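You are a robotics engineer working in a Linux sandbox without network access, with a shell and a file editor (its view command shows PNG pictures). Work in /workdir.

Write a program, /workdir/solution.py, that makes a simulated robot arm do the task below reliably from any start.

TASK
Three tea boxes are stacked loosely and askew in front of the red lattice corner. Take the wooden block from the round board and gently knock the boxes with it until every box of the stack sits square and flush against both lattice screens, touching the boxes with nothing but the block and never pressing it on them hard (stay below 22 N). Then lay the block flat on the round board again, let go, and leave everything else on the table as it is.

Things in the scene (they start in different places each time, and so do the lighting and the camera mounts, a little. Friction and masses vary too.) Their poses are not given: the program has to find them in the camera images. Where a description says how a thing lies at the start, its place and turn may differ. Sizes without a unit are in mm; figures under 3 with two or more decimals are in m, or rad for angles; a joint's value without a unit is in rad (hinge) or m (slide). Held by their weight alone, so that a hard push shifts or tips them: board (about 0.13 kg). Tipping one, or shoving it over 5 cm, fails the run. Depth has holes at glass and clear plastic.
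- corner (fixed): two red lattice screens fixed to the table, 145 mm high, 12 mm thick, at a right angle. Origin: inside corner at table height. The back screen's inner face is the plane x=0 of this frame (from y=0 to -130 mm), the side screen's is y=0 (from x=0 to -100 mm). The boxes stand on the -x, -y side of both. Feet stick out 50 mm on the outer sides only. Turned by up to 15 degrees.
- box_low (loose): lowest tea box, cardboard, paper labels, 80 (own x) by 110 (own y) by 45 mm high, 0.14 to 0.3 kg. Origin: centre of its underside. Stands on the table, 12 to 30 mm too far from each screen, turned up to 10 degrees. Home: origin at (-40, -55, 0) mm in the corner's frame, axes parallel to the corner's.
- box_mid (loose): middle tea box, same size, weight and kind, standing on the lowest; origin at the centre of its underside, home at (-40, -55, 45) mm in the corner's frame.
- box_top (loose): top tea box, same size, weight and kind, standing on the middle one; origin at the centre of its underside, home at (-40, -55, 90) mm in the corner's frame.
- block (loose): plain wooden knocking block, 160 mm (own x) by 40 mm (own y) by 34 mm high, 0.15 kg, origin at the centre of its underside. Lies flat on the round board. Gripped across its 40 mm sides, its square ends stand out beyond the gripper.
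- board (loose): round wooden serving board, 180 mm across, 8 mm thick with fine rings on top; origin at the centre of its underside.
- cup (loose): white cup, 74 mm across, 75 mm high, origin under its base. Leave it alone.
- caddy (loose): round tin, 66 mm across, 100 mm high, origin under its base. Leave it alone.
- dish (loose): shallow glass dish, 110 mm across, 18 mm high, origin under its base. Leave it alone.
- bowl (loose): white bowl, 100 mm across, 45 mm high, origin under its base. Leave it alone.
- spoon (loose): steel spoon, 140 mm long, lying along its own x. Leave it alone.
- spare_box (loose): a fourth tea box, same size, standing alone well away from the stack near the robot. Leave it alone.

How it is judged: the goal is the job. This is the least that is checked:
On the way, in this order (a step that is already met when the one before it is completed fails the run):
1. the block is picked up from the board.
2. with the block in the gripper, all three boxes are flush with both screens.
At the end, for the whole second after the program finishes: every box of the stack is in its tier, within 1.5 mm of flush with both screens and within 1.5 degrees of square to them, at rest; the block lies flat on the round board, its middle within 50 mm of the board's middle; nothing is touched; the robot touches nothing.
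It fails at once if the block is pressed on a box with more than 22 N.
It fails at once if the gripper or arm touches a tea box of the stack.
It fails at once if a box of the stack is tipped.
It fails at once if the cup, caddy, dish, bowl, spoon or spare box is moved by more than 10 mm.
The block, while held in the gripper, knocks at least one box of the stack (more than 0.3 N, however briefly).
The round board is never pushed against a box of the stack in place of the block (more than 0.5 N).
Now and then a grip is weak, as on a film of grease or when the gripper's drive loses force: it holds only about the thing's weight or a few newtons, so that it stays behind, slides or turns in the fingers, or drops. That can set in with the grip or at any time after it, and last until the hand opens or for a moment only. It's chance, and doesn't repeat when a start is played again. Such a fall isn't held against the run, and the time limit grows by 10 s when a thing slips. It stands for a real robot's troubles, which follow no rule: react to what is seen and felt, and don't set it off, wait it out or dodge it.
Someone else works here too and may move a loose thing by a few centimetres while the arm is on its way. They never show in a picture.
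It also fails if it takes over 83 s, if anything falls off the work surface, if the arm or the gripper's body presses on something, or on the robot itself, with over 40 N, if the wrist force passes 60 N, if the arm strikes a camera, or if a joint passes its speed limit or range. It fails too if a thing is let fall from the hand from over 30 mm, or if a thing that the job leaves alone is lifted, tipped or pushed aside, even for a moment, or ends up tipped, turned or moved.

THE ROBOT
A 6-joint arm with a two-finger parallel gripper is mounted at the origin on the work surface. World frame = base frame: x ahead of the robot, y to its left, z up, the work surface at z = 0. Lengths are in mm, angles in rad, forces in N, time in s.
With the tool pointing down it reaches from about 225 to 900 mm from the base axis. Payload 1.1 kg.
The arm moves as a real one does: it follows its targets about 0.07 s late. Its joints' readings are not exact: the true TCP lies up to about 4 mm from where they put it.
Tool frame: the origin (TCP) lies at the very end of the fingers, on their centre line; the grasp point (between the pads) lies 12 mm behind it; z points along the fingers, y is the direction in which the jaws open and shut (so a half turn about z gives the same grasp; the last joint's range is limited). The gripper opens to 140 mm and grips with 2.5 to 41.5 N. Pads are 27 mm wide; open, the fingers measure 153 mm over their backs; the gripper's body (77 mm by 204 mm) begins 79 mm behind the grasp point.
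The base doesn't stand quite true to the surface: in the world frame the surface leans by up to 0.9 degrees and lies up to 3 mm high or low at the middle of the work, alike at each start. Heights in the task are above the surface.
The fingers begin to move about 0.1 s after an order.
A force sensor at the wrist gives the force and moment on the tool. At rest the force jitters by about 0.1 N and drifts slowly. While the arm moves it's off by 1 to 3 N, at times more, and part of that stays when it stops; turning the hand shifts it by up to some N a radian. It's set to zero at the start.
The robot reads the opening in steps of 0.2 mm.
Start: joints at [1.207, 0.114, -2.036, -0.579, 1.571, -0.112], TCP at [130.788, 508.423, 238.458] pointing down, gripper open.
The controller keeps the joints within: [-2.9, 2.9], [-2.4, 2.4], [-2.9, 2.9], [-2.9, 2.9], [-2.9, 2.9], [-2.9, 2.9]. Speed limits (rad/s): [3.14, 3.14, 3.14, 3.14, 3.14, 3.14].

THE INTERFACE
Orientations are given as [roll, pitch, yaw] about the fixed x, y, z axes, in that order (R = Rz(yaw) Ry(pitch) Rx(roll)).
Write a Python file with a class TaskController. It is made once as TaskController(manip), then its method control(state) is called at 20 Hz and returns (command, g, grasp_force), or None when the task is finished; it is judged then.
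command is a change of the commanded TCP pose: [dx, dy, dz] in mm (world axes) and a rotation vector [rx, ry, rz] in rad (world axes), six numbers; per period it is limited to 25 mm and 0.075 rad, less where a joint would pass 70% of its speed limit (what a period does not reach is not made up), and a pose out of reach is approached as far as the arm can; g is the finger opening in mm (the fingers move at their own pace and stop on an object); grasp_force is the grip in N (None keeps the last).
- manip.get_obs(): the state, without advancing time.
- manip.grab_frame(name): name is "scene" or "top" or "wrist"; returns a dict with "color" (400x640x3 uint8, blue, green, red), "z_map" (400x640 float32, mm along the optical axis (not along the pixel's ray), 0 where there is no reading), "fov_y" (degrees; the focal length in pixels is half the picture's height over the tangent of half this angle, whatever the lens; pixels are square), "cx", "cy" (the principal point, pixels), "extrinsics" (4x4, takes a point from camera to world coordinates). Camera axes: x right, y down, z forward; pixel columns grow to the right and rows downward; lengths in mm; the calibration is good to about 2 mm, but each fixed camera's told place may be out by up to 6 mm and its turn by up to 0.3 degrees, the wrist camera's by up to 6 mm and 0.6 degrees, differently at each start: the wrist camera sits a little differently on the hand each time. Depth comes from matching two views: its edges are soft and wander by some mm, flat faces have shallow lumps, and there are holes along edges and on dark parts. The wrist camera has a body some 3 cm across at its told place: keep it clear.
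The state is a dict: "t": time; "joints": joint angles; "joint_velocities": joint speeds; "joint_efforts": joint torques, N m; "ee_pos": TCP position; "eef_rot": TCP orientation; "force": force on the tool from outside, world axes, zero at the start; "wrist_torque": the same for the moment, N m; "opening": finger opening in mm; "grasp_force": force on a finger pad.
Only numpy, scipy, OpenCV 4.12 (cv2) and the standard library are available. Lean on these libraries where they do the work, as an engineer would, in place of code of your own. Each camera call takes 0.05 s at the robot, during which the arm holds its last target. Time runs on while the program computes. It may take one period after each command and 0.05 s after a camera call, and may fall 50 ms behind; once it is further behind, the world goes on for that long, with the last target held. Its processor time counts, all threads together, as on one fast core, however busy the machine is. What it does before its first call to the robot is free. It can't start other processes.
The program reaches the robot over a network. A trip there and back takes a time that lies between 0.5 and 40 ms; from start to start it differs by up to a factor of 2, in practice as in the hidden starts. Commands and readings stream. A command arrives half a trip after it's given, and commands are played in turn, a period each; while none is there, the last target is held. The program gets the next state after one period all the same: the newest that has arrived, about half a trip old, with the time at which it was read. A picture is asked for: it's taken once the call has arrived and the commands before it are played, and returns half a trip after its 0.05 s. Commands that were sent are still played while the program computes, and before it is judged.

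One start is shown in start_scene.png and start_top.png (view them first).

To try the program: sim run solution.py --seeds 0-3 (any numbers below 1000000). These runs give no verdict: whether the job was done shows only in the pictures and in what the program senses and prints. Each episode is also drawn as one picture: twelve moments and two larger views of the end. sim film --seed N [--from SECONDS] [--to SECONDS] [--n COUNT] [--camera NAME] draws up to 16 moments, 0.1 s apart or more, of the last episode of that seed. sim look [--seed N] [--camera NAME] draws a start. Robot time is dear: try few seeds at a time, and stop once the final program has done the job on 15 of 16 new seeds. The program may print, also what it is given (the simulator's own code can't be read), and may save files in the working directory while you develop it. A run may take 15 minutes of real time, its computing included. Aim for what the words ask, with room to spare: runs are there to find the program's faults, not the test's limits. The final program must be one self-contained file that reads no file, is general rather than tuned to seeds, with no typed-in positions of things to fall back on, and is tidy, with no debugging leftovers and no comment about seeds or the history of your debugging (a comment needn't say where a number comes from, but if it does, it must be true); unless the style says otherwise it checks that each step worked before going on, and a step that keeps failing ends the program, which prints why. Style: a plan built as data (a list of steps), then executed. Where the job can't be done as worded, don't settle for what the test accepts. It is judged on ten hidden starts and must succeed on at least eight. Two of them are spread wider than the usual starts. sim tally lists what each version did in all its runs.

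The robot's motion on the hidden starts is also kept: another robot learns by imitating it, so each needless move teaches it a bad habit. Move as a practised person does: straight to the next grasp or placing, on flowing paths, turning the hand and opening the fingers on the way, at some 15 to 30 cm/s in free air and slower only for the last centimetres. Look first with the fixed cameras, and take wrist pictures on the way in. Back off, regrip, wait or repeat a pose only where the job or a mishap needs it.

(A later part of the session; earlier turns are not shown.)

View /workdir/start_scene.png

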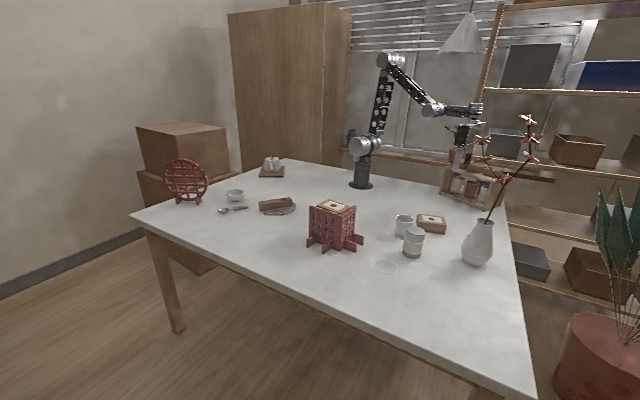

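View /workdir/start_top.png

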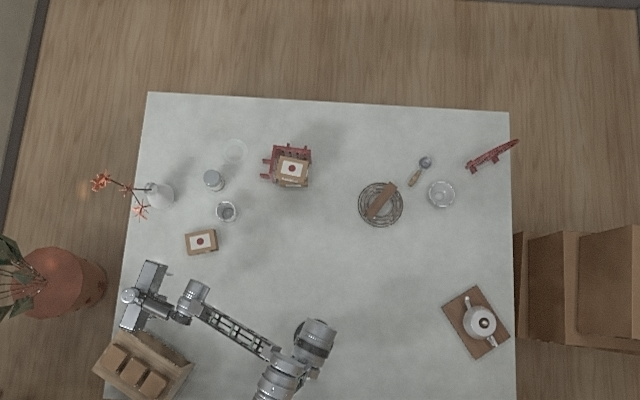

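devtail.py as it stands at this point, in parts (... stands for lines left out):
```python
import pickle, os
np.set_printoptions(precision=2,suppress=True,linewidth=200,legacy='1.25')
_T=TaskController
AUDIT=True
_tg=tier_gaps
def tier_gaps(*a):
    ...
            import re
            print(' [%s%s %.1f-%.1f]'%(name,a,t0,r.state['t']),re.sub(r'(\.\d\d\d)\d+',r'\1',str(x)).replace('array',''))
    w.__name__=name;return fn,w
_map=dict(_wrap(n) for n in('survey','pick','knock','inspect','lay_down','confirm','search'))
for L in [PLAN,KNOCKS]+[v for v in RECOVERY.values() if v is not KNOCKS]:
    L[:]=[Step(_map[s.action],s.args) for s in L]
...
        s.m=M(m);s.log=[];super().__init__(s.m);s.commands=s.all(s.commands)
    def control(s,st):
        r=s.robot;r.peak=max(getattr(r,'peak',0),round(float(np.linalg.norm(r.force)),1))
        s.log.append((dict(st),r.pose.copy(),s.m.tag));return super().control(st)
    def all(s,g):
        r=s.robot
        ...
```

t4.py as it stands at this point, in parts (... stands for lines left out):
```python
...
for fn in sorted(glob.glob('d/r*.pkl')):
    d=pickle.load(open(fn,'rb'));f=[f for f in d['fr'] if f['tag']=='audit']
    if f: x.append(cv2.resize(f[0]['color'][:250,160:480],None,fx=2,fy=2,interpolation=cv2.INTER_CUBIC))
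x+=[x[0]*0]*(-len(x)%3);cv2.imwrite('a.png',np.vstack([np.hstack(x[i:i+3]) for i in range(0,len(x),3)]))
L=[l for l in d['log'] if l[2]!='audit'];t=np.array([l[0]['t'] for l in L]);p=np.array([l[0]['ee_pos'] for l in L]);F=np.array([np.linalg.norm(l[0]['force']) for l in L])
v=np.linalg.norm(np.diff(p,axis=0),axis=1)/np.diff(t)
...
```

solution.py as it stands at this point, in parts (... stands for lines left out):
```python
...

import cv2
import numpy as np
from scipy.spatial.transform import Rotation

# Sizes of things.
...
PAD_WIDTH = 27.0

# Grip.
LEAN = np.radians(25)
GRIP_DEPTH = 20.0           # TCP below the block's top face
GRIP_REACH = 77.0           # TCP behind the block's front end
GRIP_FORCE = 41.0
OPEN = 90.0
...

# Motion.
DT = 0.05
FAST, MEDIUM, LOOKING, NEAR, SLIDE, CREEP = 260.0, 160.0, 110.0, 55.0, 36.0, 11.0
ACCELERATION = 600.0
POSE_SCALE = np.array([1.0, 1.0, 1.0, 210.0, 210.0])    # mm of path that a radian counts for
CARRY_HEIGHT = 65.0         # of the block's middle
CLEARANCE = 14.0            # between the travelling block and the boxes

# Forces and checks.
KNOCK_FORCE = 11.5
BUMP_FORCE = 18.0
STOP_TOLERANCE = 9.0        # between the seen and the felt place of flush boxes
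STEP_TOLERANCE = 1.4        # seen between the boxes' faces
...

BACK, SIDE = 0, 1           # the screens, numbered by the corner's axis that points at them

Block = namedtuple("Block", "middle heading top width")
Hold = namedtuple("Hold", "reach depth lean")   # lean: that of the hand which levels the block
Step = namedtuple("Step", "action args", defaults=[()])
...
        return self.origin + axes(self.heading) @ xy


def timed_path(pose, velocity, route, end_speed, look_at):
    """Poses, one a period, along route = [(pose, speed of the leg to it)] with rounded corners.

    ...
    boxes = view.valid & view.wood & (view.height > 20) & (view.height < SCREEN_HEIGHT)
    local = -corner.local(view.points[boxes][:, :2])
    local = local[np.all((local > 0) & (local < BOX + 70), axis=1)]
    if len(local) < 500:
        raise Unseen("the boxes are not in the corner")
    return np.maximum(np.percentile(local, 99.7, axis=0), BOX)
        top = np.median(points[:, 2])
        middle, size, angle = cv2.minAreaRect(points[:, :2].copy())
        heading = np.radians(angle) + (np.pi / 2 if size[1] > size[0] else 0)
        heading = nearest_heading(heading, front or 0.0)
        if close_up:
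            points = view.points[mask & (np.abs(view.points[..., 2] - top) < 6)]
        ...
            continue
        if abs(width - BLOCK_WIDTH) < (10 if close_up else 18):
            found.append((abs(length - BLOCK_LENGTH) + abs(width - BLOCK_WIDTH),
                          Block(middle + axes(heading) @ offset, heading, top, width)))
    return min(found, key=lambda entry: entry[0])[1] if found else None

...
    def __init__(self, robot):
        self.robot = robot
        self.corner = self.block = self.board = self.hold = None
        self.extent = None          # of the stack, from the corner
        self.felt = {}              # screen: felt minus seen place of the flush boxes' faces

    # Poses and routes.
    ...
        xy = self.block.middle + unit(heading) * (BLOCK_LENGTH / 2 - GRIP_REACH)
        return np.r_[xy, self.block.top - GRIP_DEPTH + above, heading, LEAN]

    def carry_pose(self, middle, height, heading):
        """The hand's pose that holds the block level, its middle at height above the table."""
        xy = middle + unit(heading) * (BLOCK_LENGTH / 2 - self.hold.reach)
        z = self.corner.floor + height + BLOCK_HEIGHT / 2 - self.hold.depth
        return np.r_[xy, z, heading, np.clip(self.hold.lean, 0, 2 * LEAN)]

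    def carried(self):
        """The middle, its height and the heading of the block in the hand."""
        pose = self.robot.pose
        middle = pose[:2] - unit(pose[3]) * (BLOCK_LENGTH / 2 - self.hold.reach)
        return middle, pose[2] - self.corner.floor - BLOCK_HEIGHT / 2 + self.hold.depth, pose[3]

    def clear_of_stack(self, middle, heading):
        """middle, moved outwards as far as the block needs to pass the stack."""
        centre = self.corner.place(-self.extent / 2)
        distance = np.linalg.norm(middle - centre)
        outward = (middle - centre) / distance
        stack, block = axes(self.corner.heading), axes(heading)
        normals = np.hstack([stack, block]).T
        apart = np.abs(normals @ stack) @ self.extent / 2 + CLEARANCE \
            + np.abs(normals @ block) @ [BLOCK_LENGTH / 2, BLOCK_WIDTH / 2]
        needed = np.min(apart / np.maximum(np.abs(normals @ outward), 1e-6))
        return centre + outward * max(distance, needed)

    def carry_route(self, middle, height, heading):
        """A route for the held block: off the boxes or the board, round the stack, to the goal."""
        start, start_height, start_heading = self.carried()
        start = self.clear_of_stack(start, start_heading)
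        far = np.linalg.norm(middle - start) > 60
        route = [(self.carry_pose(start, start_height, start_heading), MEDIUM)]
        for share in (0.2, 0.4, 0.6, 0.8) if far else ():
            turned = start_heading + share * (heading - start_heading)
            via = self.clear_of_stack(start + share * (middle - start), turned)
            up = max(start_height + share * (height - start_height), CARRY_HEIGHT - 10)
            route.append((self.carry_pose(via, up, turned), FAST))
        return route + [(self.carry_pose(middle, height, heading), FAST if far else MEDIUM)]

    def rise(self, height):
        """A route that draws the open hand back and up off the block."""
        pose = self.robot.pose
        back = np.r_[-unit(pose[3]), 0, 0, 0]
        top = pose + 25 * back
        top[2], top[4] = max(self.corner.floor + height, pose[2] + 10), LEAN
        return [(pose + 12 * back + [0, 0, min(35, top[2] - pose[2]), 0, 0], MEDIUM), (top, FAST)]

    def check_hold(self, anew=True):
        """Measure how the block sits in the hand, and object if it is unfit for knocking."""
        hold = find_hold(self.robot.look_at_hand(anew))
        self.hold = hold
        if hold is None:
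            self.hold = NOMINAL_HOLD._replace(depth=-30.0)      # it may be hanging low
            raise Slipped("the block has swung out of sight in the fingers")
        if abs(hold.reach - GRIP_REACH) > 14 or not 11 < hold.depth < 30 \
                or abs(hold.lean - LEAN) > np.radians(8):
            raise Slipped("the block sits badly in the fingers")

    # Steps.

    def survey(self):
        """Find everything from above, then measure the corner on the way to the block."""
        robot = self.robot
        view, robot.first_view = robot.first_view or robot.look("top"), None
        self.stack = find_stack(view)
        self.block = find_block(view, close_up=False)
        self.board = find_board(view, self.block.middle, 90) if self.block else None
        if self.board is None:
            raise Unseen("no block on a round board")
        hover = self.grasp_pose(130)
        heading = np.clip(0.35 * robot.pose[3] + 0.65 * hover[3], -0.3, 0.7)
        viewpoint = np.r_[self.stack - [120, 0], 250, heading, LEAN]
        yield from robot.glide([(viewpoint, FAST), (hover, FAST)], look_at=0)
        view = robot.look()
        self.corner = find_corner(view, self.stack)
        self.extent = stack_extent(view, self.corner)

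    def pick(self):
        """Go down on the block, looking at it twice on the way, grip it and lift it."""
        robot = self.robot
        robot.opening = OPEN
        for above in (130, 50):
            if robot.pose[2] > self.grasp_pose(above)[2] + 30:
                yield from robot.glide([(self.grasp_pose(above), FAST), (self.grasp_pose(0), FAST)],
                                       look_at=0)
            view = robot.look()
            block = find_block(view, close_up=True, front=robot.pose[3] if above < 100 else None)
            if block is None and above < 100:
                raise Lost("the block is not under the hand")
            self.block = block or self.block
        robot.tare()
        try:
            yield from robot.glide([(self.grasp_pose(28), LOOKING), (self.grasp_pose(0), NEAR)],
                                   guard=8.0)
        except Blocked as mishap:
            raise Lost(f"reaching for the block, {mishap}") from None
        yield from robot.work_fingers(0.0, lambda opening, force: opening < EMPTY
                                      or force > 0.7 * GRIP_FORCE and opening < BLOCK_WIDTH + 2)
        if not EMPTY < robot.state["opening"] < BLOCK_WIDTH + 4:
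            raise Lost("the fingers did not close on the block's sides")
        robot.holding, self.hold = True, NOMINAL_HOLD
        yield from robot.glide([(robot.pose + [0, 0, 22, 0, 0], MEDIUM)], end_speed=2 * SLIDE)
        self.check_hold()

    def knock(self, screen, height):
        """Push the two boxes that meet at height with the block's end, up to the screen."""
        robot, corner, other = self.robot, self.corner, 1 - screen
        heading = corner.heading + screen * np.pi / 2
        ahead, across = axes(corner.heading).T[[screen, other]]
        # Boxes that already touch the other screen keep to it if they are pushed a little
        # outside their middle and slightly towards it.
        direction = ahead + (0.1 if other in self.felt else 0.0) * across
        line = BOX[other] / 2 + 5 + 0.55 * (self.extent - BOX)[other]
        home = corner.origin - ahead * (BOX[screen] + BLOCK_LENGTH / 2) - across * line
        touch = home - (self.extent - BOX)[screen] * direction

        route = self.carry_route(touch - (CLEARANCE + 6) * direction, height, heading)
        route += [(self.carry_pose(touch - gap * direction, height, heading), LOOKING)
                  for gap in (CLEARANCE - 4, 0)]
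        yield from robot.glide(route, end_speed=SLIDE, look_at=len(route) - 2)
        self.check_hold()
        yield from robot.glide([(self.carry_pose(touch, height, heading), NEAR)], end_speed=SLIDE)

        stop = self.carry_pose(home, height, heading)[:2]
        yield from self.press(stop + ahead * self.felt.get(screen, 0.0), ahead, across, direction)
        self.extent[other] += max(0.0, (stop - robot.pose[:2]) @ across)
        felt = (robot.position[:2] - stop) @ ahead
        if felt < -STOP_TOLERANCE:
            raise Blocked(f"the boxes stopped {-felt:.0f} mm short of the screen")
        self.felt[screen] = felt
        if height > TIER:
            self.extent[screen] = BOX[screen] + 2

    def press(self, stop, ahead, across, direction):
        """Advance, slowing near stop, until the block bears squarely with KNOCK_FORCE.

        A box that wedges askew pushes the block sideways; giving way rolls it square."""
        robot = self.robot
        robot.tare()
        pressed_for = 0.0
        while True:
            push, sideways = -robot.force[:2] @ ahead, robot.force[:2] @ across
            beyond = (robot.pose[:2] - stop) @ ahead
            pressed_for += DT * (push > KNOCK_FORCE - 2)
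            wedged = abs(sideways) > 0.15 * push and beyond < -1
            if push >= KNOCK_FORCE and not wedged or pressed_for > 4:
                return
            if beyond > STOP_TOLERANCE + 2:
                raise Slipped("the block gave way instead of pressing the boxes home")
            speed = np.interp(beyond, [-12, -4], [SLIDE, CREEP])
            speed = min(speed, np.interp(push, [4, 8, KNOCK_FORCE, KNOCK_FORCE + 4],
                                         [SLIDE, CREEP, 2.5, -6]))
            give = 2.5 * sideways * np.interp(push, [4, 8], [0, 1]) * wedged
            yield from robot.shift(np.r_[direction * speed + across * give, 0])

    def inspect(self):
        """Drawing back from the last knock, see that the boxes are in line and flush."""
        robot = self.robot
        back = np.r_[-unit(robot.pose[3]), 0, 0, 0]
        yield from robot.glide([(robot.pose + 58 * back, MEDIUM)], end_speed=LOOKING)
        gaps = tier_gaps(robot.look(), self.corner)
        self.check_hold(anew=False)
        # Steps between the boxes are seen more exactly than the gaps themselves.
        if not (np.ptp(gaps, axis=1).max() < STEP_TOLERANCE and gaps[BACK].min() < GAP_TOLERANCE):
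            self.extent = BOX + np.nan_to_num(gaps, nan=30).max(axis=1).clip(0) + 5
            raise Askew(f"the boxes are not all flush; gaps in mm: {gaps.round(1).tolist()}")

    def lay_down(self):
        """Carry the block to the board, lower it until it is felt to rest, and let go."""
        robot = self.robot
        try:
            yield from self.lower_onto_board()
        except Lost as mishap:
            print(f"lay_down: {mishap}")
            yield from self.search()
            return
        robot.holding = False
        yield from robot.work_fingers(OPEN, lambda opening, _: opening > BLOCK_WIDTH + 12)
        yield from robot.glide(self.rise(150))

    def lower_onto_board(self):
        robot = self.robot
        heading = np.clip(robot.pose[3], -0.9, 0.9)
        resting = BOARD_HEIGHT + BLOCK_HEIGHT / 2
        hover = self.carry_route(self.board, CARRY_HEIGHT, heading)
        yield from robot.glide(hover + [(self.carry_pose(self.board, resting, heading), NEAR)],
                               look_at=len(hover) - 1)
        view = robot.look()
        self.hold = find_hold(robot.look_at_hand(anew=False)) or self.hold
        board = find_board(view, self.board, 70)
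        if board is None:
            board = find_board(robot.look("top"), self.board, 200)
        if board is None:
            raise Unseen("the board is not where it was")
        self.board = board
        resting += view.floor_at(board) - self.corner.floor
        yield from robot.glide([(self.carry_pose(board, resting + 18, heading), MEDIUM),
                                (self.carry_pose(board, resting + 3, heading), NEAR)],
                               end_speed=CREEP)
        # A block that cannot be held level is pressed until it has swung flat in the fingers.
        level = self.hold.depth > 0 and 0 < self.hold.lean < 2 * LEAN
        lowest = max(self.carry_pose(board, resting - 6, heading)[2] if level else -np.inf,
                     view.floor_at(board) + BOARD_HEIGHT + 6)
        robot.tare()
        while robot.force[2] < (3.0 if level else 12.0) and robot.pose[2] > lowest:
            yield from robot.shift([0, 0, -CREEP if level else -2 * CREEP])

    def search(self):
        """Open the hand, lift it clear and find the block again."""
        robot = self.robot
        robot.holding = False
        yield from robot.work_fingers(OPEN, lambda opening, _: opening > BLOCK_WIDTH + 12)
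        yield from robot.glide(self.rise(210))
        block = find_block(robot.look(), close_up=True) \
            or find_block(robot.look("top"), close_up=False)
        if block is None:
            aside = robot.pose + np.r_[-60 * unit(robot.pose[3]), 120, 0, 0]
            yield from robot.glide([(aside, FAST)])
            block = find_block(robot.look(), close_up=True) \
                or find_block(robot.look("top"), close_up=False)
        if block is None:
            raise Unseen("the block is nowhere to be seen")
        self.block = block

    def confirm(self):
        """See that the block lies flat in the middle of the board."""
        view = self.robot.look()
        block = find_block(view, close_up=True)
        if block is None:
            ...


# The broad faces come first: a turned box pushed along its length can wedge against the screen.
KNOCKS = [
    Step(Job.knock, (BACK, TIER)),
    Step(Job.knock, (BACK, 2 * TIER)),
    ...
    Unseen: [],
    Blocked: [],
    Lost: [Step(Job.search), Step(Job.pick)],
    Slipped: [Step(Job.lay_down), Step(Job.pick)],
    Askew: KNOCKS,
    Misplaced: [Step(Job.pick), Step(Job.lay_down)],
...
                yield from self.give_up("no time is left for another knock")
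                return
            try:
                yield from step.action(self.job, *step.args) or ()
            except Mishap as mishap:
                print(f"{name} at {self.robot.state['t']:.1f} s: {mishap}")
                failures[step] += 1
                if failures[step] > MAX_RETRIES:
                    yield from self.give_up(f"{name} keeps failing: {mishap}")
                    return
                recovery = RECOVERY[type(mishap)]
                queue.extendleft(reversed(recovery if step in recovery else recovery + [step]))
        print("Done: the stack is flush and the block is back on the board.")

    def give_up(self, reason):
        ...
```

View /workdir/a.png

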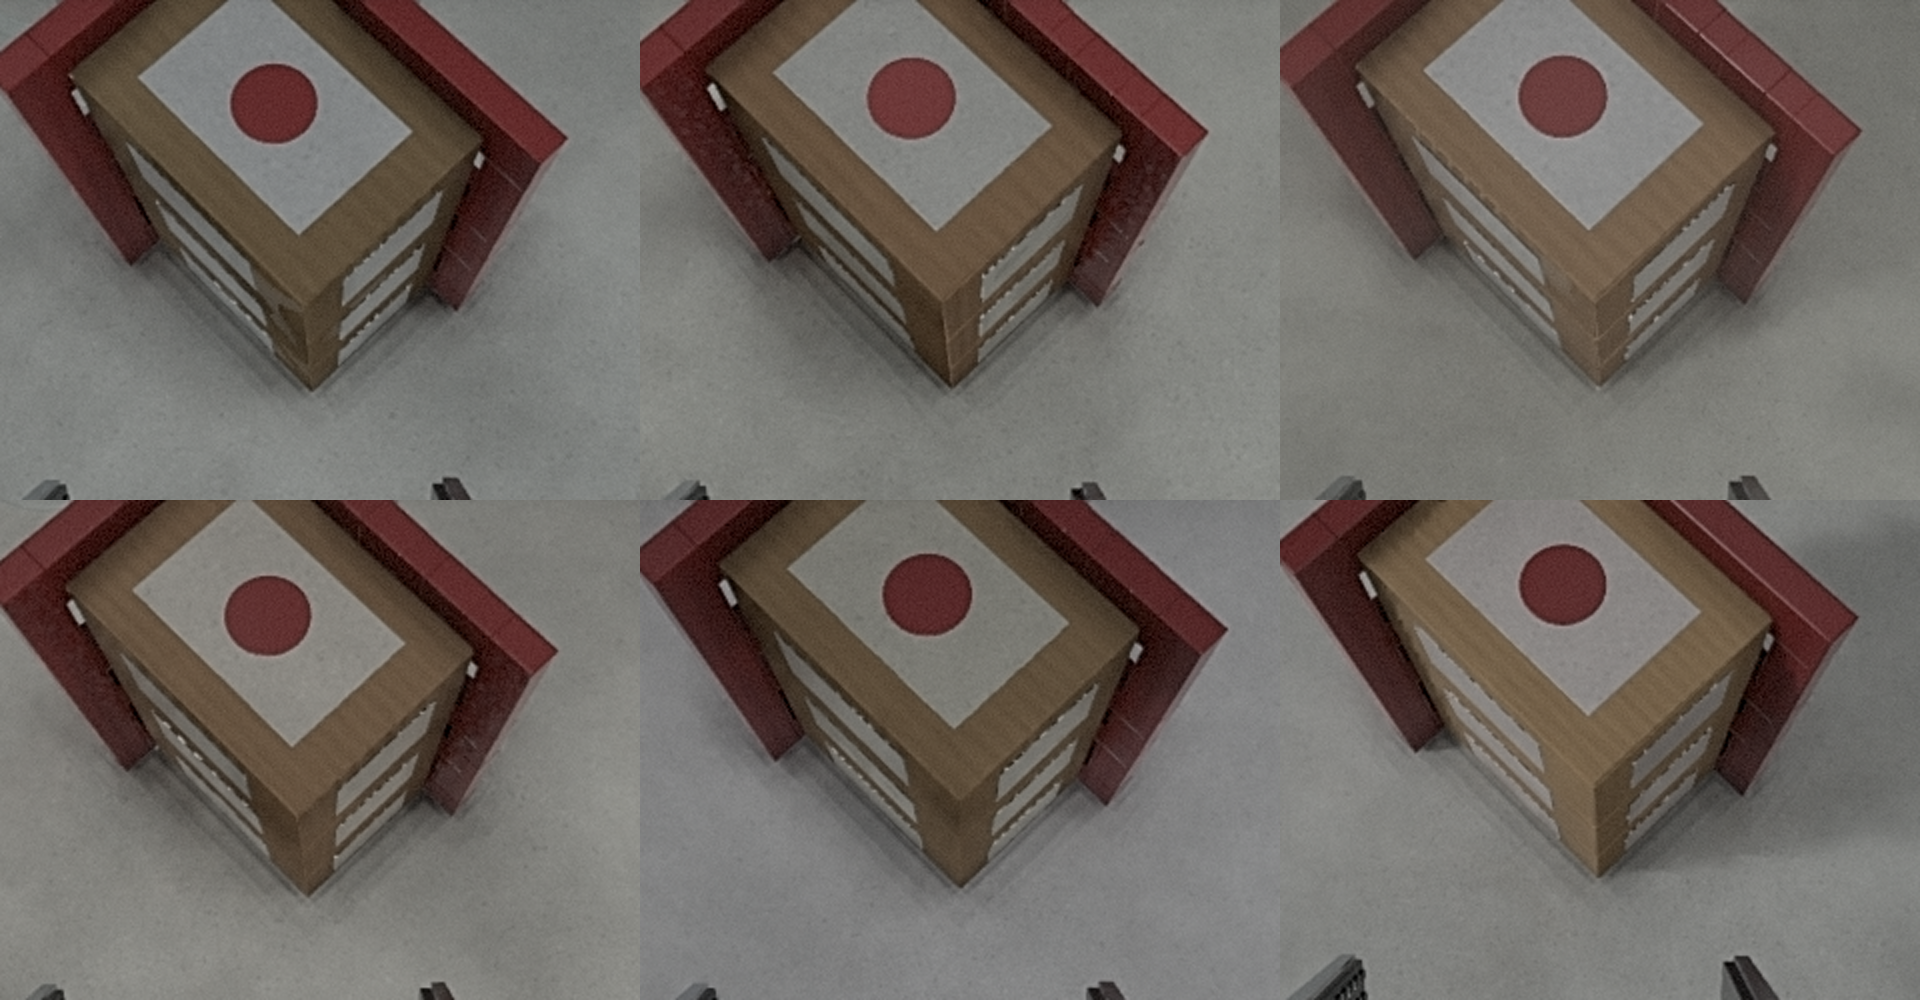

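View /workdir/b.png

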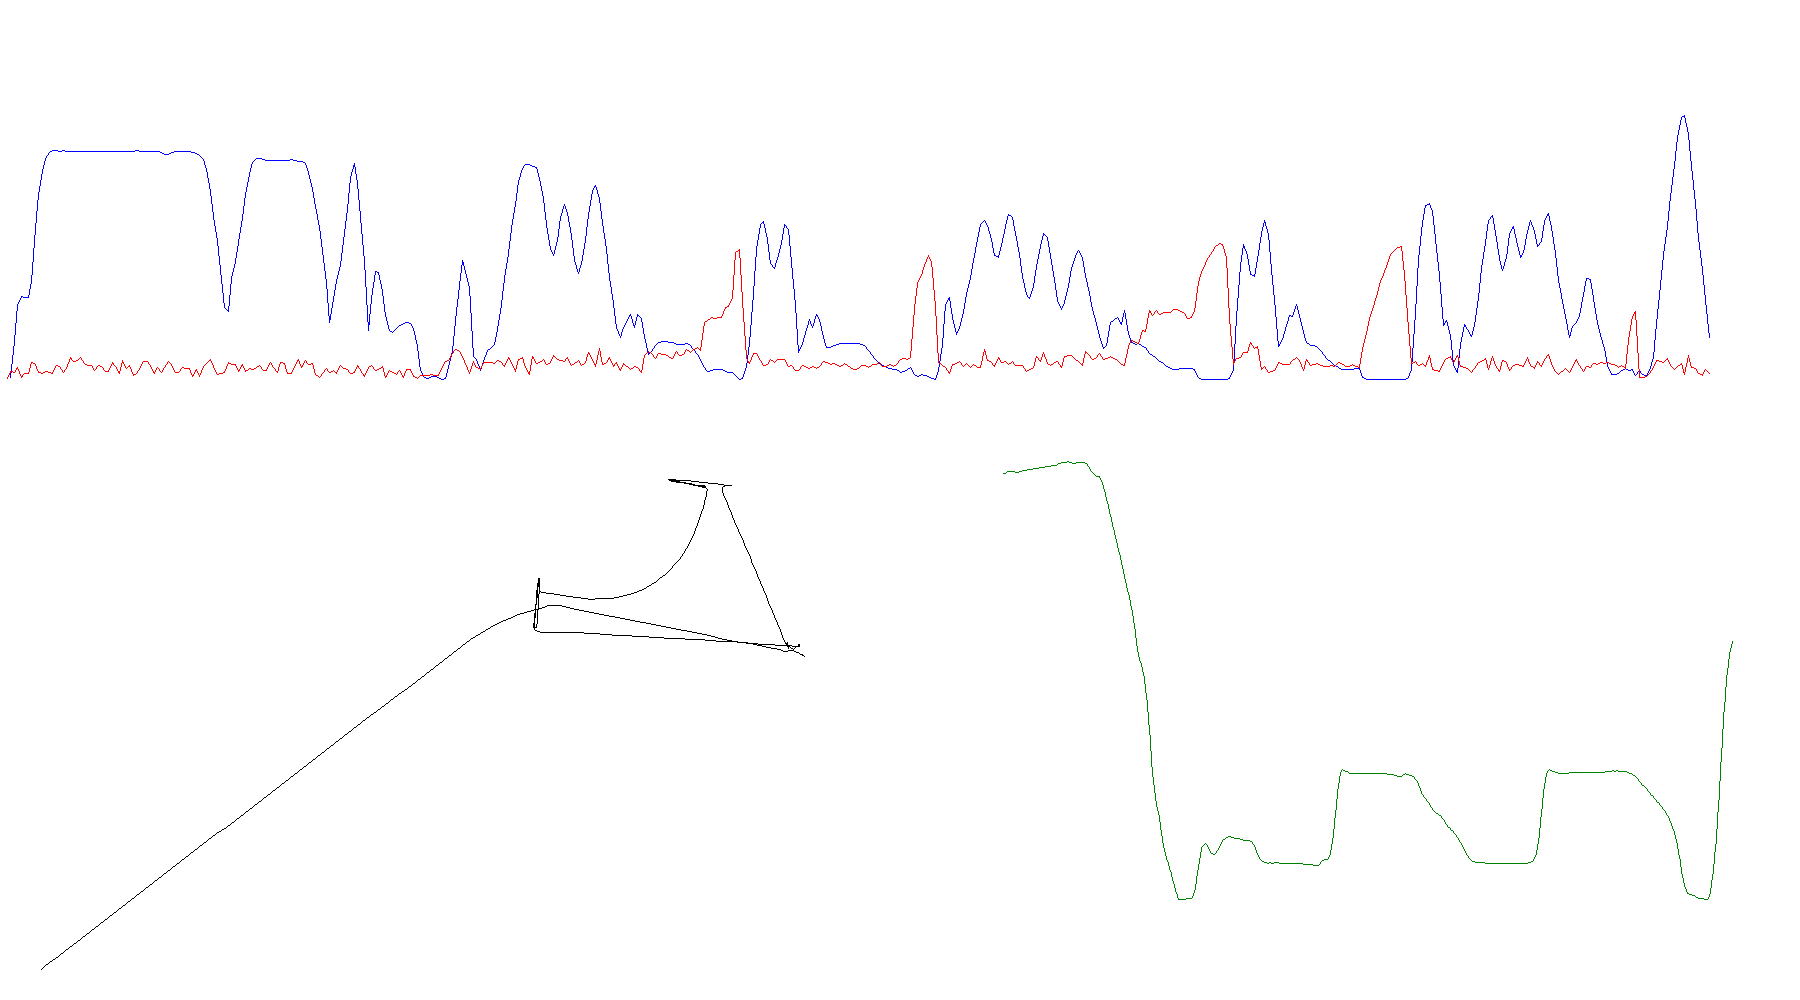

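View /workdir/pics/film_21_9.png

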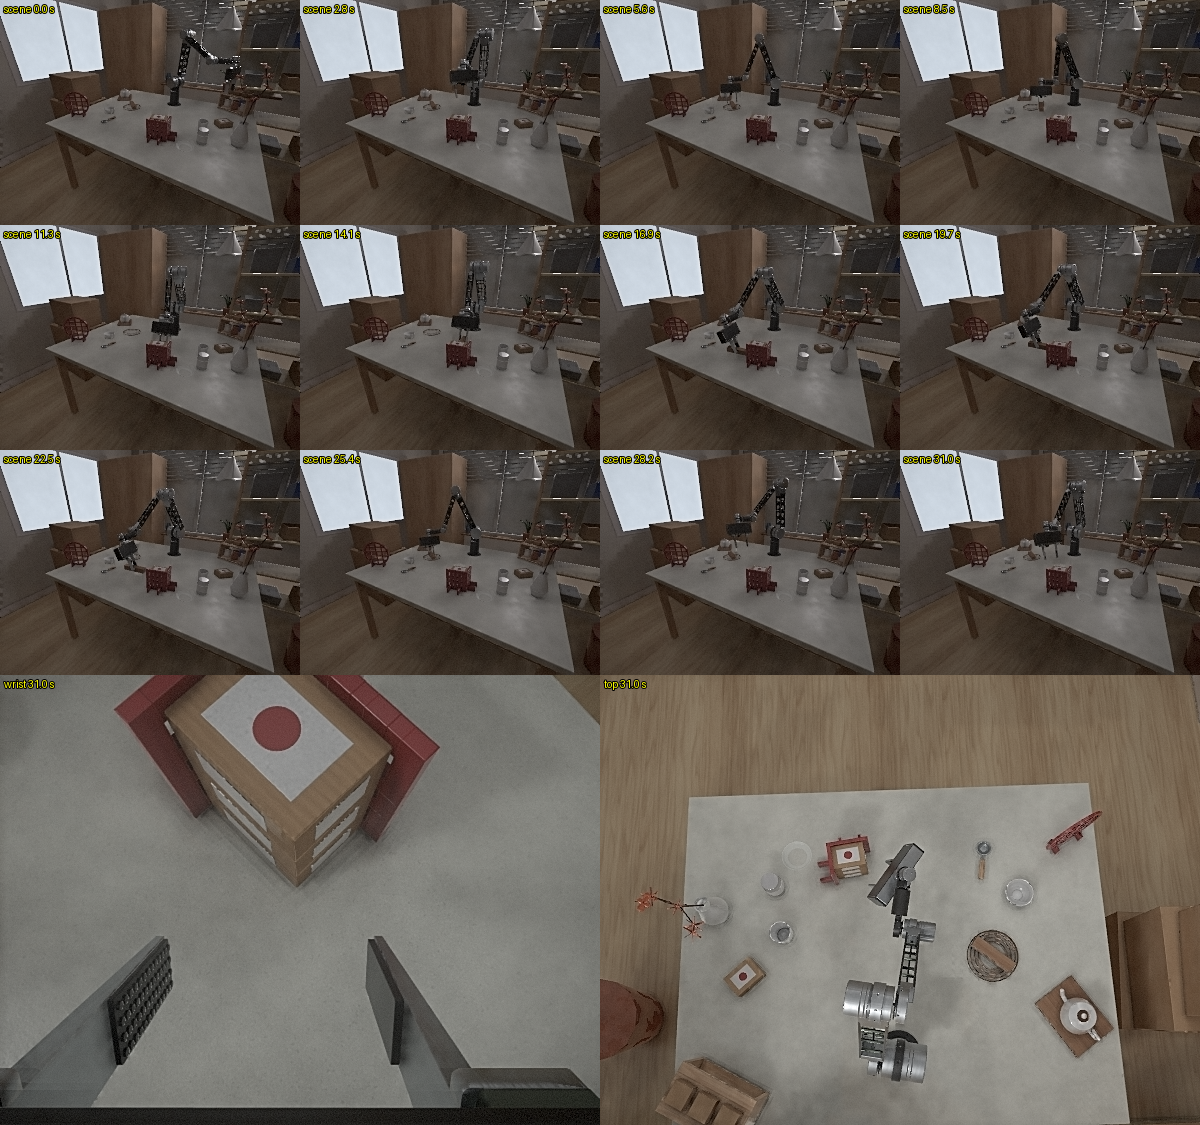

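```bash
cd /workdir; python3 - <<'E'
import pickle,glob,numpy as np
for fn in sorted(glob.glob('d/r*.pkl')+glob.glob('old/r*.pkl')):
    d=pickle.load(open(fn,'rb'));L=[l for l in d['log'] if l[2]=='knock']
    p=np.array([l[0]['ee_pos'] for l in L]);h=np.array([[np.cos(l[1][3]),np.sin(l[1][3])] for l in L]);F=-(np.array([l[0]['force'][:2] for l in L])*h).sum(1)
    v=((p[2:,:2]-p[1:-1,:2])*h[1:-1]).sum(1)/.05
    print(fn,F[1:-1][v>6].max().round(1),F.max().round(1))
s=open('solution.py').read()
def rep(a,b):
    global s
    assert s.count(a)==1,a
    s=s.replace(a,b)
def between(a,b,new):
    global s
    i=s.index(a);j=s.index(b,i);s=s[:i]+new+s[j:]

between("def timed_path","# ------",'''def rounded(points, speeds):
    """Evenly spaced samples of a polyline with rounded corners, and the speed limit at each."""
    legs = np.diff(points, axis=0)
    lengths = np.linalg.norm(legs, axis=1)
    legs /= lengths[:, None]
    radii = np.r_[0, np.minimum(np.minimum(lengths[:-1], lengths[1:]) * 0.499, 110)]
    curve, limits = [points[:1]], [speeds[:1]]
    u = np.linspace(0, 1, 120)[:, None]
    for i in range(1, len(legs)):
        before, after = points[i] - legs[i - 1] * radii[i], points[i] + legs[i] * radii[i]
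        curve.append((1 - u) ** 2 * before + 2 * u * (1 - u) * points[i] + u ** 2 * after)
        limits.append(np.linspace(speeds[i - 1], speeds[i], len(u)))
    curve = np.vstack(curve + [points[-1:]])
    table = np.column_stack([curve, np.concatenate(limits + [speeds[-1:]])])
    along = np.r_[0, np.cumsum(np.linalg.norm(np.diff(curve, axis=0), axis=1))]
    table = interp1d(along, table, axis=0)(np.linspace(0, along[-1], int(along[-1] / 1.5) + 3))
    return table[:, :-1], table[:, -1]


def timed_path(pose, velocity, route, end_speed, look_at):
    """Poses, one a period, along route = [(pose, speed of the leg to it)], from a flying start.

    With look_at, the path ends on passing that waypoint, at a speed fit for a picture."""
    points, speeds = [pose * POSE_SCALE], []
    velocity = velocity * POSE_SCALE
    for target, speed in route:
        if np.linalg.norm(target * POSE_SCALE - points[-1]) > 0.5:
            points.append(target * POSE_SCALE)
            speeds.append(speed)
    if not speeds:
        return []
    curve, limits = rounded(np.array(points), speeds)
    legs = np.diff(curve, axis=0)
    step = np.linalg.norm(legs, axis=1).max()
    bend = np.linalg.norm(np.diff(legs, axis=0), axis=1) / step ** 2
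    limits[1:-1] = np.minimum(limits[1:-1], np.sqrt(TURN_ACCELERATION / (bend + 1e-9)))
    limits[0], limits[-1] = max(0.0, velocity @ legs[0] / step), end_speed
    last = len(curve) - 1
    if look_at is not None:
        last = np.argmin(np.linalg.norm(curve - route[look_at][0] * POSE_SCALE, axis=1))
        limits[last] = min(limits[last], LOOKING)
    gain = 2 * ACCELERATION * step * np.arange(len(curve))
    squares = np.minimum.accumulate(limits ** 2 - gain) + gain
    squares = np.minimum.accumulate((squares + gain)[::-1])[::-1] - gain
    limits = np.sqrt(squares.clip(0))
    times = np.r_[0, np.cumsum(2 * step / (limits[:-1] + limits[1:]))]
    ticks = np.linspace(0, times[last], max(1, round(times[last] / DT)) + 1)[1:]
    return interp1d(times, curve, axis=0)(ticks) / POSE_SCALE


''')
rep("from scipy.spatial","from scipy.interpolate import interp1d\nfrom scipy.spatial")
rep("ACCELERATION = 600.0\n","ACCELERATION, TURN_ACCELERATION = 600.0, 1100.0\n")
rep("LEAN = np.radians(25)\n","LEAN = np.radians(25)\nLEAN_RANGE = np.radians([12, 40])\n")
rep("CARRY_HEIGHT = 65.0 ","HOVER = 145.0               # above the grasp; the fingers are higher than the screens there\nCARRY_HEIGHT = 65.0 ")
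rep("260.0, 160.0, 110.0, 55.0, 36.0, 11.0","260.0, 170.0, 120.0, 45.0, 36.0, 11.0")
rep('"middle heading top width"','"middle heading top"')
rep("heading, top, width)))","heading, top)))")
rep("nearest_heading(heading, front or 0.0)","nearest_heading(heading, 0.0 if front is None else front)")
rep("if len(local) < 500:","if len(local) < 150:")
rep("        self.extent = None          # of the stack, from the corner\n","""        self.stack = None           # its rough middle
        self.extent = None          # of the stack, from the corner
        self.extent_from_top = None
        self.thickness = BLOCK_HEIGHT
""")
between("    def carry_pose","    def clear_of_stack",'''    def carry_pose(self, middle, height, heading):
        """The hand's pose that holds the block level, its middle at height above the table."""
        xy = middle + unit(heading) * (BLOCK_LENGTH / 2 - self.hold.reach)
        z = self.corner.floor + height + self.thickness / 2 - self.hold.depth
        return np.r_[xy, z, heading, np.clip(self.hold.lean, *LEAN_RANGE)]

    def carried(self):
        """The middle, its height and the heading of the block in the hand."""
        pose = self.robot.pose
        middle = pose[:2] - unit(pose[3]) * (BLOCK_LENGTH / 2 - self.hold.reach)
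        return middle, pose[2] - self.corner.floor - self.thickness / 2 + self.hold.depth, pose[3]

    def knocking_place(self, screen):
        """The block's middle when it has knocked the boxes home against screen."""
        # Boxes keep to the other screen best if they are pushed a little outside their middle.
        local = -(BOX / 2 + 5 + 0.55 * (self.extent - BOX))
        local[screen] = -BOX[screen] - BLOCK_LENGTH / 2
        return self.corner.place(local)

''')
between("    def carry_route","    # Steps.",'''    def carry_route(self, middle, height, heading):
        """A route for the held block: off the boxes, round the stack, to the goal."""
        here, start_height, start_heading = self.carried()
        start = self.clear_of_stack(here, start_heading)
        route = []
        if np.linalg.norm(start - here) > 1:
            route.append((self.carry_pose(start, start_height, start_heading), MEDIUM))
        far = np.linalg.norm(middle - start) > 60
        for share in (0.2, 0.4, 0.6, 0.8) if far else ():
            turned = start_heading + share * (heading - start_heading)
            via = self.clear_of_stack(start + share * (middle - start), turned)
            up = max(start_height + share * (height - start_height), CARRY_HEIGHT - 10)
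            route.append((self.carry_pose(via, up, turned), FAST))
        return route + [(self.carry_pose(middle, height, heading), FAST if far else MEDIUM)]

    # Parts of steps.

    def check_hold(self, anew=True):
        """Measure how the block sits in the hand, and object if it is unfit for knocking."""
        hold = find_hold(self.robot.look_at_hand(anew))
        if hold is None or not (-8 < hold.reach - GRIP_REACH < 15 and 11 < hold.depth < 30
                                and abs(hold.lean - LEAN) < np.radians(8)):
            raise Slipped("the block sits badly in the fingers")
        self.hold = hold

    def press(self, stop, ahead, across, direction):
        """Advance, slowing near stop, until the block bears squarely with KNOCK_FORCE.

        A box that wedges askew pushes the block sideways; giving way rolls it square."""
        robot = self.robot
        robot.tare()
        pressed_for, checked_at = 0.0, (robot.pose[:2] - stop) @ ahead
        while True:
            push, sideways = -robot.force[:2] @ ahead, robot.force[:2] @ across
            beyond = (robot.pose[:2] - stop) @ ahead
            pressed_for += DT * (push > KNOCK_FORCE - 2)
            wedged = abs(sideways) > 0.15 * push and beyond < -1
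            if push >= KNOCK_FORCE and not wedged or pressed_for > 4:
                return
            if beyond > STOP_TOLERANCE + 2:
                raise Slipped("the block gave way instead of pressing the boxes home")
            if beyond > checked_at + 20:
                checked_at, hold = beyond, find_hold(robot.look_at_hand())
                if hold is None or hold.reach < self.hold.reach - 6 \\
                        or abs(hold.lean - self.hold.lean) > np.radians(8):
                    raise Slipped("the block is sliding in the fingers")
            speed = min(np.interp(beyond, [-12, -4], [SLIDE, CREEP]),
                        np.interp(push - KNOCK_FORCE, [-9, -4, 0, 4], [SLIDE, CREEP, 3, -6]))
            give = 2.5 * sideways * np.interp(push, [4, 8], [0, 1]) * wedged
            yield from robot.shift(np.r_[direction * speed + across * give, 0])

    def lower(self, middle, surface, hold):
        """Lower the block at middle onto a surface at that z, until it is felt to rest.

        A block that cannot be held level, or whose hold is unknown, is pressed until it has
        swung flat in the fingers."""
        robot = self.robot
        level = hold is not None and LEAN_RANGE[0] < hold.lean < LEAN_RANGE[1]
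        lowest = surface + 8
        if hold is not None:
            self.hold = hold
            rest = self.carry_pose(middle, surface - self.corner.floor + self.thickness / 2,
                                   robot.pose[3])
            droop = 0.75 * BLOCK_LENGTH * abs(np.sin(hold.lean - rest[4]))
            lowest = max(lowest, rest[2] - 6)
            route = [(np.r_[rest[:2], min(rest[2] + droop + above, robot.pose[2]), rest[3:]], speed)
                     for above, speed in ((16, MEDIUM), (3, NEAR))]
            yield from robot.glide(route, end_speed=CREEP)
        robot.tare()
        while robot.force[2] < (3.0 if level else 10.0) and robot.pose[2] > lowest:
            yield from robot.shift([0, 0, -CREEP if level else -1.6 * CREEP])

    def let_go(self):
        """Open the hand and draw it up to where it has the block in view."""
        robot = self.robot
        middle = self.carried()[0] if robot.holding else robot.pose[:2]
        robot.holding = False
        yield from robot.work_fingers(OPEN, lambda opening, _: opening > BLOCK_WIDTH + 12)
        pose, back = robot.pose, -unit(robot.pose[3])
        top = np.r_[middle + 22 * back, self.corner.floor + HOVER + 20, pose[3], LEAN]
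        yield from robot.glide([(pose + np.r_[14 * back, 35, 0, 0], MEDIUM), (top, FAST)])

''')
between("    def survey","KNOCKS = [",'''    def survey(self):
        """Find everything from above, then measure the corner on the way to the block."""
        robot = self.robot
        top, robot.first_view = robot.first_view or robot.look("top"), None
        self.stack = find_stack(top)
        self.block = find_block(top, close_up=False)
        self.board = find_board(top, self.block.middle, 90) if self.block else None
        if self.board is None:
            raise Unseen("no block on a round board")
        hover = self.grasp_pose(HOVER)
        heading = np.clip(0.35 * robot.pose[3] + 0.65 * hover[3], -0.3, 0.7)
        viewpoint = np.r_[self.stack - [120, 0], 250, heading, LEAN]
        yield from robot.glide([(viewpoint, FAST), (hover, FAST)], look_at=0)
        view = robot.look()
        self.corner = find_corner(view, self.stack)
        self.extent = stack_extent(view, self.corner)
        self.extent_from_top = stack_extent(top, self.corner)

    def pick(self):
        """Go down on the block, looking at it twice on the way, grip it and lift it."""
        robot = self.robot
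        robot.opening = OPEN
        for above in (HOVER, 50):
            if np.linalg.norm((self.grasp_pose(above) - robot.pose) * POSE_SCALE) > 45:
                route = [(self.grasp_pose(above), FAST), (self.grasp_pose(above - 50), FAST)]
                yield from robot.glide(route, look_at=0)
            block = find_block(robot.look(), close_up=True, front=robot.pose[3])
            self.block = block or self.block
        if block is None:
            raise Lost("the block is not under the hand")
        robot.tare()
        try:
            yield from robot.glide([(self.grasp_pose(30), LOOKING), (self.grasp_pose(0), NEAR)],
                                   guard=7.0)
        except Blocked as mishap:
            raise Lost(f"reaching for the block, {mishap}") from None
        yield from robot.work_fingers(0.0, lambda opening, force: opening < EMPTY
                                      or force > 0.7 * GRIP_FORCE and opening < BLOCK_WIDTH + 2)
        if not EMPTY < robot.state["opening"] < BLOCK_WIDTH + 4:
            raise Lost("the fingers did not close on the block's sides")
        on_its_side = robot.state["opening"] < (BLOCK_WIDTH + BLOCK_HEIGHT) / 2
        self.thickness = BLOCK_WIDTH if on_its_side else BLOCK_HEIGHT
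        robot.holding, self.hold = True, NOMINAL_HOLD
        if not self.felt:
            self.recheck_stack()
        yield from robot.glide([(robot.pose + [0, 0, 22, 0, 0], MEDIUM)], end_speed=LOOKING / 2)
        self.check_hold()

    def recheck_stack(self):
        """Give the stack a wider berth if someone has moved a box outwards since the survey."""
        try:
            extent = stack_extent(self.robot.look("top"), self.corner)
        except Unseen:
            return
        moved = extent - self.extent_from_top
        self.extent = self.extent + np.where(moved > 8, moved, 0)
        self.extent_from_top = extent

    def knock(self, screen, height):
        """Push the two boxes that meet at height with the block's end, up to the screen."""
        robot, other = self.robot, 1 - screen
        heading = self.corner.heading + screen * np.pi / 2
        ahead, across = axes(self.corner.heading).T[[screen, other]]
        # A slight drift holds the boxes against the other screen once they have reached it.
        direction = ahead + (0.1 if other in self.felt else 0.0) * across
        home = self.knocking_place(screen)
        touch = home - (self.extent - BOX)[screen] * direction

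        route = self.carry_route(touch - (CLEARANCE + 10) * direction, height, heading)
        route.append((self.carry_pose(touch, height, heading), LOOKING))
        route.insert(-1, (self.carry_pose(touch - 8 * direction, height, heading), LOOKING))
        yield from robot.glide(route, end_speed=SLIDE, look_at=len(route) - 2)
        self.check_hold()
        yield from robot.glide([(self.carry_pose(touch, height, heading), NEAR)], end_speed=SLIDE)

        stop = self.carry_pose(home, height, heading)[:2]
        yield from self.press(stop + ahead * self.felt.get(screen, 0.0), ahead, across, direction)
        self.extent[other] += max(0.0, (stop - robot.pose[:2]) @ across)
        felt = (robot.position[:2] - stop) @ ahead
        if felt < -STOP_TOLERANCE:
            raise Blocked(f"the boxes stopped {-felt:.0f} mm short of the screen")
        self.felt[screen] = felt
        if height > TIER:
            self.extent[screen] = BOX[screen] + 2

    def inspect(self):
        """Drawing back from the last knock, see that the boxes are in line and flush."""
        robot, heading = self.robot, self.corner.heading + np.pi / 2
        place = self.knocking_place(SIDE) - 58 * unit(heading)
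        yield from robot.glide(self.carry_route(place, 2 * TIER, heading), end_speed=LOOKING / 2)
        gaps = tier_gaps(robot.look(), self.corner)
        self.check_hold(anew=False)
        # Steps between the boxes are seen more exactly than the gaps themselves.
        if not (np.ptp(gaps, axis=1).max() < STEP_TOLERANCE and gaps[BACK].min() < GAP_TOLERANCE):
            self.extent = BOX + np.nan_to_num(gaps, nan=30).max(axis=1).clip(0) + 5
            raise Askew(f"the boxes are not all flush; gaps in mm: {gaps.round(1).tolist()}")

    def lay_down(self):
        """Carry the block to the board, wherever that is by now, lower it and let go."""
        robot = self.robot
        try:
            route = self.carry_route(self.board, CARRY_HEIGHT, np.clip(robot.pose[3], -0.9, 0.9))
            route.append((route[-1][0] - [0, 0, 25, 0, 0], LOOKING))
            yield from robot.glide(route, end_speed=NEAR, look_at=len(route) - 2)
            view = robot.look()
            hold = find_hold(robot.look_at_hand(anew=False))
            board = find_board(view, self.board, 70)
            if board is None:
                board = find_board(robot.look("top"), self.board, 200)
            if board is None:
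                raise Unseen("the board is not where it was")
            self.board = board
            yield from self.lower(board, view.floor_at(board) + BOARD_HEIGHT, hold)
        except Lost as mishap:
            print(f"lay_down: {mishap}")
        yield from self.let_go()

    def put_down(self):
        """Put a slipping block down where it is, clear of the boxes, to grip it anew."""
        robot = self.robot
        try:
            here, _, heading = self.carried()
            backwards = self.clear_of_stack(here, heading) - here
            yield from robot.glide([(robot.pose + np.r_[backwards, 0, 0, 0], LOOKING)])
            hold = find_hold(robot.look_at_hand())
            self.hold = hold or self.hold
            middle = self.carried()[0]
            on_board = np.linalg.norm(middle - self.board) < BOARD_RADIUS + BLOCK_LENGTH / 2
            yield from self.lower(middle, self.corner.floor + BOARD_HEIGHT * on_board, hold)
        except (Lost, Blocked) as mishap:
            print(f"put_down: {mishap}")

    def search(self):
        """Let go, lift the hand clear and find the block again."""
        yield from self.let_go()
        yield from self.look_for_block()

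    def look_for_block(self):
        """Find the lying block, from further off if need be; returns the view it is in."""
        robot = self.robot
        for back, up in ((0, 0), (30, 70), (70, 70)):
            move = np.r_[-back * unit(robot.pose[3]), up, 0, 0]
            yield from robot.glide([(robot.pose + move, FAST)])
            for camera in ("wrist", "top"):
                view = robot.look(camera)
                block = find_block(view, close_up=camera == "wrist")
                if block is not None:
                    self.block = block
                    return view
        raise Mishap("the block is nowhere to be seen")

    def confirm(self):
        """See that the block lies flat in the middle of the board."""
        view = yield from self.look_for_block()
        board = find_board(view, self.board, 70)
        self.board = self.board if board is None else board
        off_middle = np.linalg.norm(self.block.middle - self.board)
        too_high = self.block.top - view.floor_at(self.block.middle) - BOARD_HEIGHT - self.thickness
        if off_middle > 35 or abs(too_high) > 4.5:
            raise Misplaced(f"the block lies {off_middle:.0f} mm from the board's middle "
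                            f"and {too_high:.0f} mm too high")
        if self.thickness != BLOCK_HEIGHT:
            raise Mishap("the block fell on its narrow side, and the hand cannot roll it back")


# The broad faces come first: a turned box pushed along its length can wedge against the screen.
''')
rep("Slipped: [Step(Job.lay_down), Step(Job.pick)],","Slipped: [Step(Job.put_down), Step(Job.search), Step(Job.pick)],")
rep("yield from step.action(self.job, *step.args) or ()","yield from step.action(self.job, *step.args)")
between("                if failures[step] >","        print(\"Done",'''                recovery = RECOVERY.get(type(mishap))
                if recovery is None or failures[step] > MAX_RETRIES:
                    yield from self.give_up(f"{name} cannot be done: {mishap}")
                    return
                queue.extendleft(reversed(recovery if step in recovery else recovery + [step]))
''')
rep("KNOCK_FORCE = 11.5","KNOCK_FORCE = 13.0")
rep("BUMP_FORCE = 18.0","BUMP_FORCE = 17.0")
open('solution.py','w').write(s)
s=open('devtail.py').read()
s=s.replace("'confirm','search')","'confirm','search','put_down')").replace("AUDIT=True","AUDIT=False")
# injected troubles, keyed by start order
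s=s.replace("s.log.append((dict(st),r.pose.copy(),s.m.tag));return super().control(st)","""s.log.append((dict(st),r.pose.copy(),s.m.tag));c=super().control(st)
        if c is not None and INJ and not getattr(s,'over',0):
            kind,t0=INJ[int(s.m.fr[1]['extrinsics'][0,3]*1000)%len(INJ)] if isinstance(INJ,list) else INJ
            if st['t']>t0 and (r.holding or getattr(s,'on',0)):
                if not getattr(s,'on',0): print('INJECT',kind,st['t']);s.on=st['t']
                if kind=='weak':
                    if c[1]>50: s.over=1
                    else: c=(c[0],c[1],2.5)
                else:
                    if st['t']>s.on+.22: s.over=1
                    else: c=(c[0],43,c[2])
        return c""")
open('devtail.py','w').write(s)
E
mv d/r*.pkl old; mk(){ (cat solution.py; echo "INJ=$1"; cat devtail.py) > dev.py; }; mk None; sim run dev.py --seeds 11; python3 - <<'E'
s=open('/workdir/t4.py').read()
s=s.replace("x+=[x[0]*0]","if x: x+=[x[0]*0]");open('/workdir/t4.py','w').write(s)
E
python3 t4.py
```

View /workdir/b.png

```text
d/r050a797a.pkl 4.5 13.6
d/r053a6443.pkl 5.4 12.5
d/r16aead95.pkl 7.5 13.1
d/r48752057.pkl 6.7 12.8
d/r8725e2fc.pkl 6.7 12.8
d/refeb1c7d.pkl 7.3 12.7
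old/r2618287b.pkl 7.8 12.9
old/r6459982c.pkl 9.0 12.4
old/rc1d570f6.pkl 5.5 13.2
old/rd48f6e55.pkl 6.0 12.6
seed 11: ran (24.57 s, 0.08 s of it while the program computed)
  peaks (forces smoothed over 0.04 s; joint_speed as a share of its limit): {'wrist_N': 14.36, 'joint_speed': 0.47}
  printed:
     [survey() 0.1-2.9] (Corner(origin=([692.05,  73.96]), heading=-0.233, floor=9.683), ([112.65, 140.01]), Block(middle=([ 538.84, -252.71]), heading=0.003, top=48.746), ([ 524.84, -244.71]))
     [pick() 2.9-6.4] (Block(middle=([ 548.2, -251.8]), heading=0.033, top=50.041), Hold(reach=76.717, depth=20.115, lean=0.431))
     [knock(0, 45.0) 6.4-9.8] ({0: -1.123}, Hold(reach=77.088, depth=20.121, lean=0.432), 'peak', 12.8)
     [knock(0, 90.0) 9.8-12.4] ({0: -3.241}, Hold(reach=75.179, depth=19.264, lean=0.431), 'peak', 13.7)
     [knock(1, 45.0) 12.4-16.7] ({0: -3.241, 1: 0.708}, Hold(reach=74.955, depth=19.279, lean=0.431), 'peak', 14.2)
     [knock(1, 90.0) 16.7-19.6] ({0: -3.241, 1: 0.562}, Hold(reach=74.851, depth=19.277, lean=0.432), 'peak', 14.1)
     gaps [-1.5  -1.25 -0.5  -2.86 -2.26 -2.18]
     [inspect() 19.6-20.2] 
     [lay_down() 20.2-23.1] (([ 536.84, -244.71]), 5.5)
     [confirm() 23.1-23.1] (Block(middle=([ 539.86, -244.39]), heading=0.901, top=50.352), ([ 536.84, -244.71]))
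    Done: the stack is flush and the block is back on the board.
    key 606a9774
seed 11 drawn, picture: /workdir/pics/film_22_11.png
1 run
```

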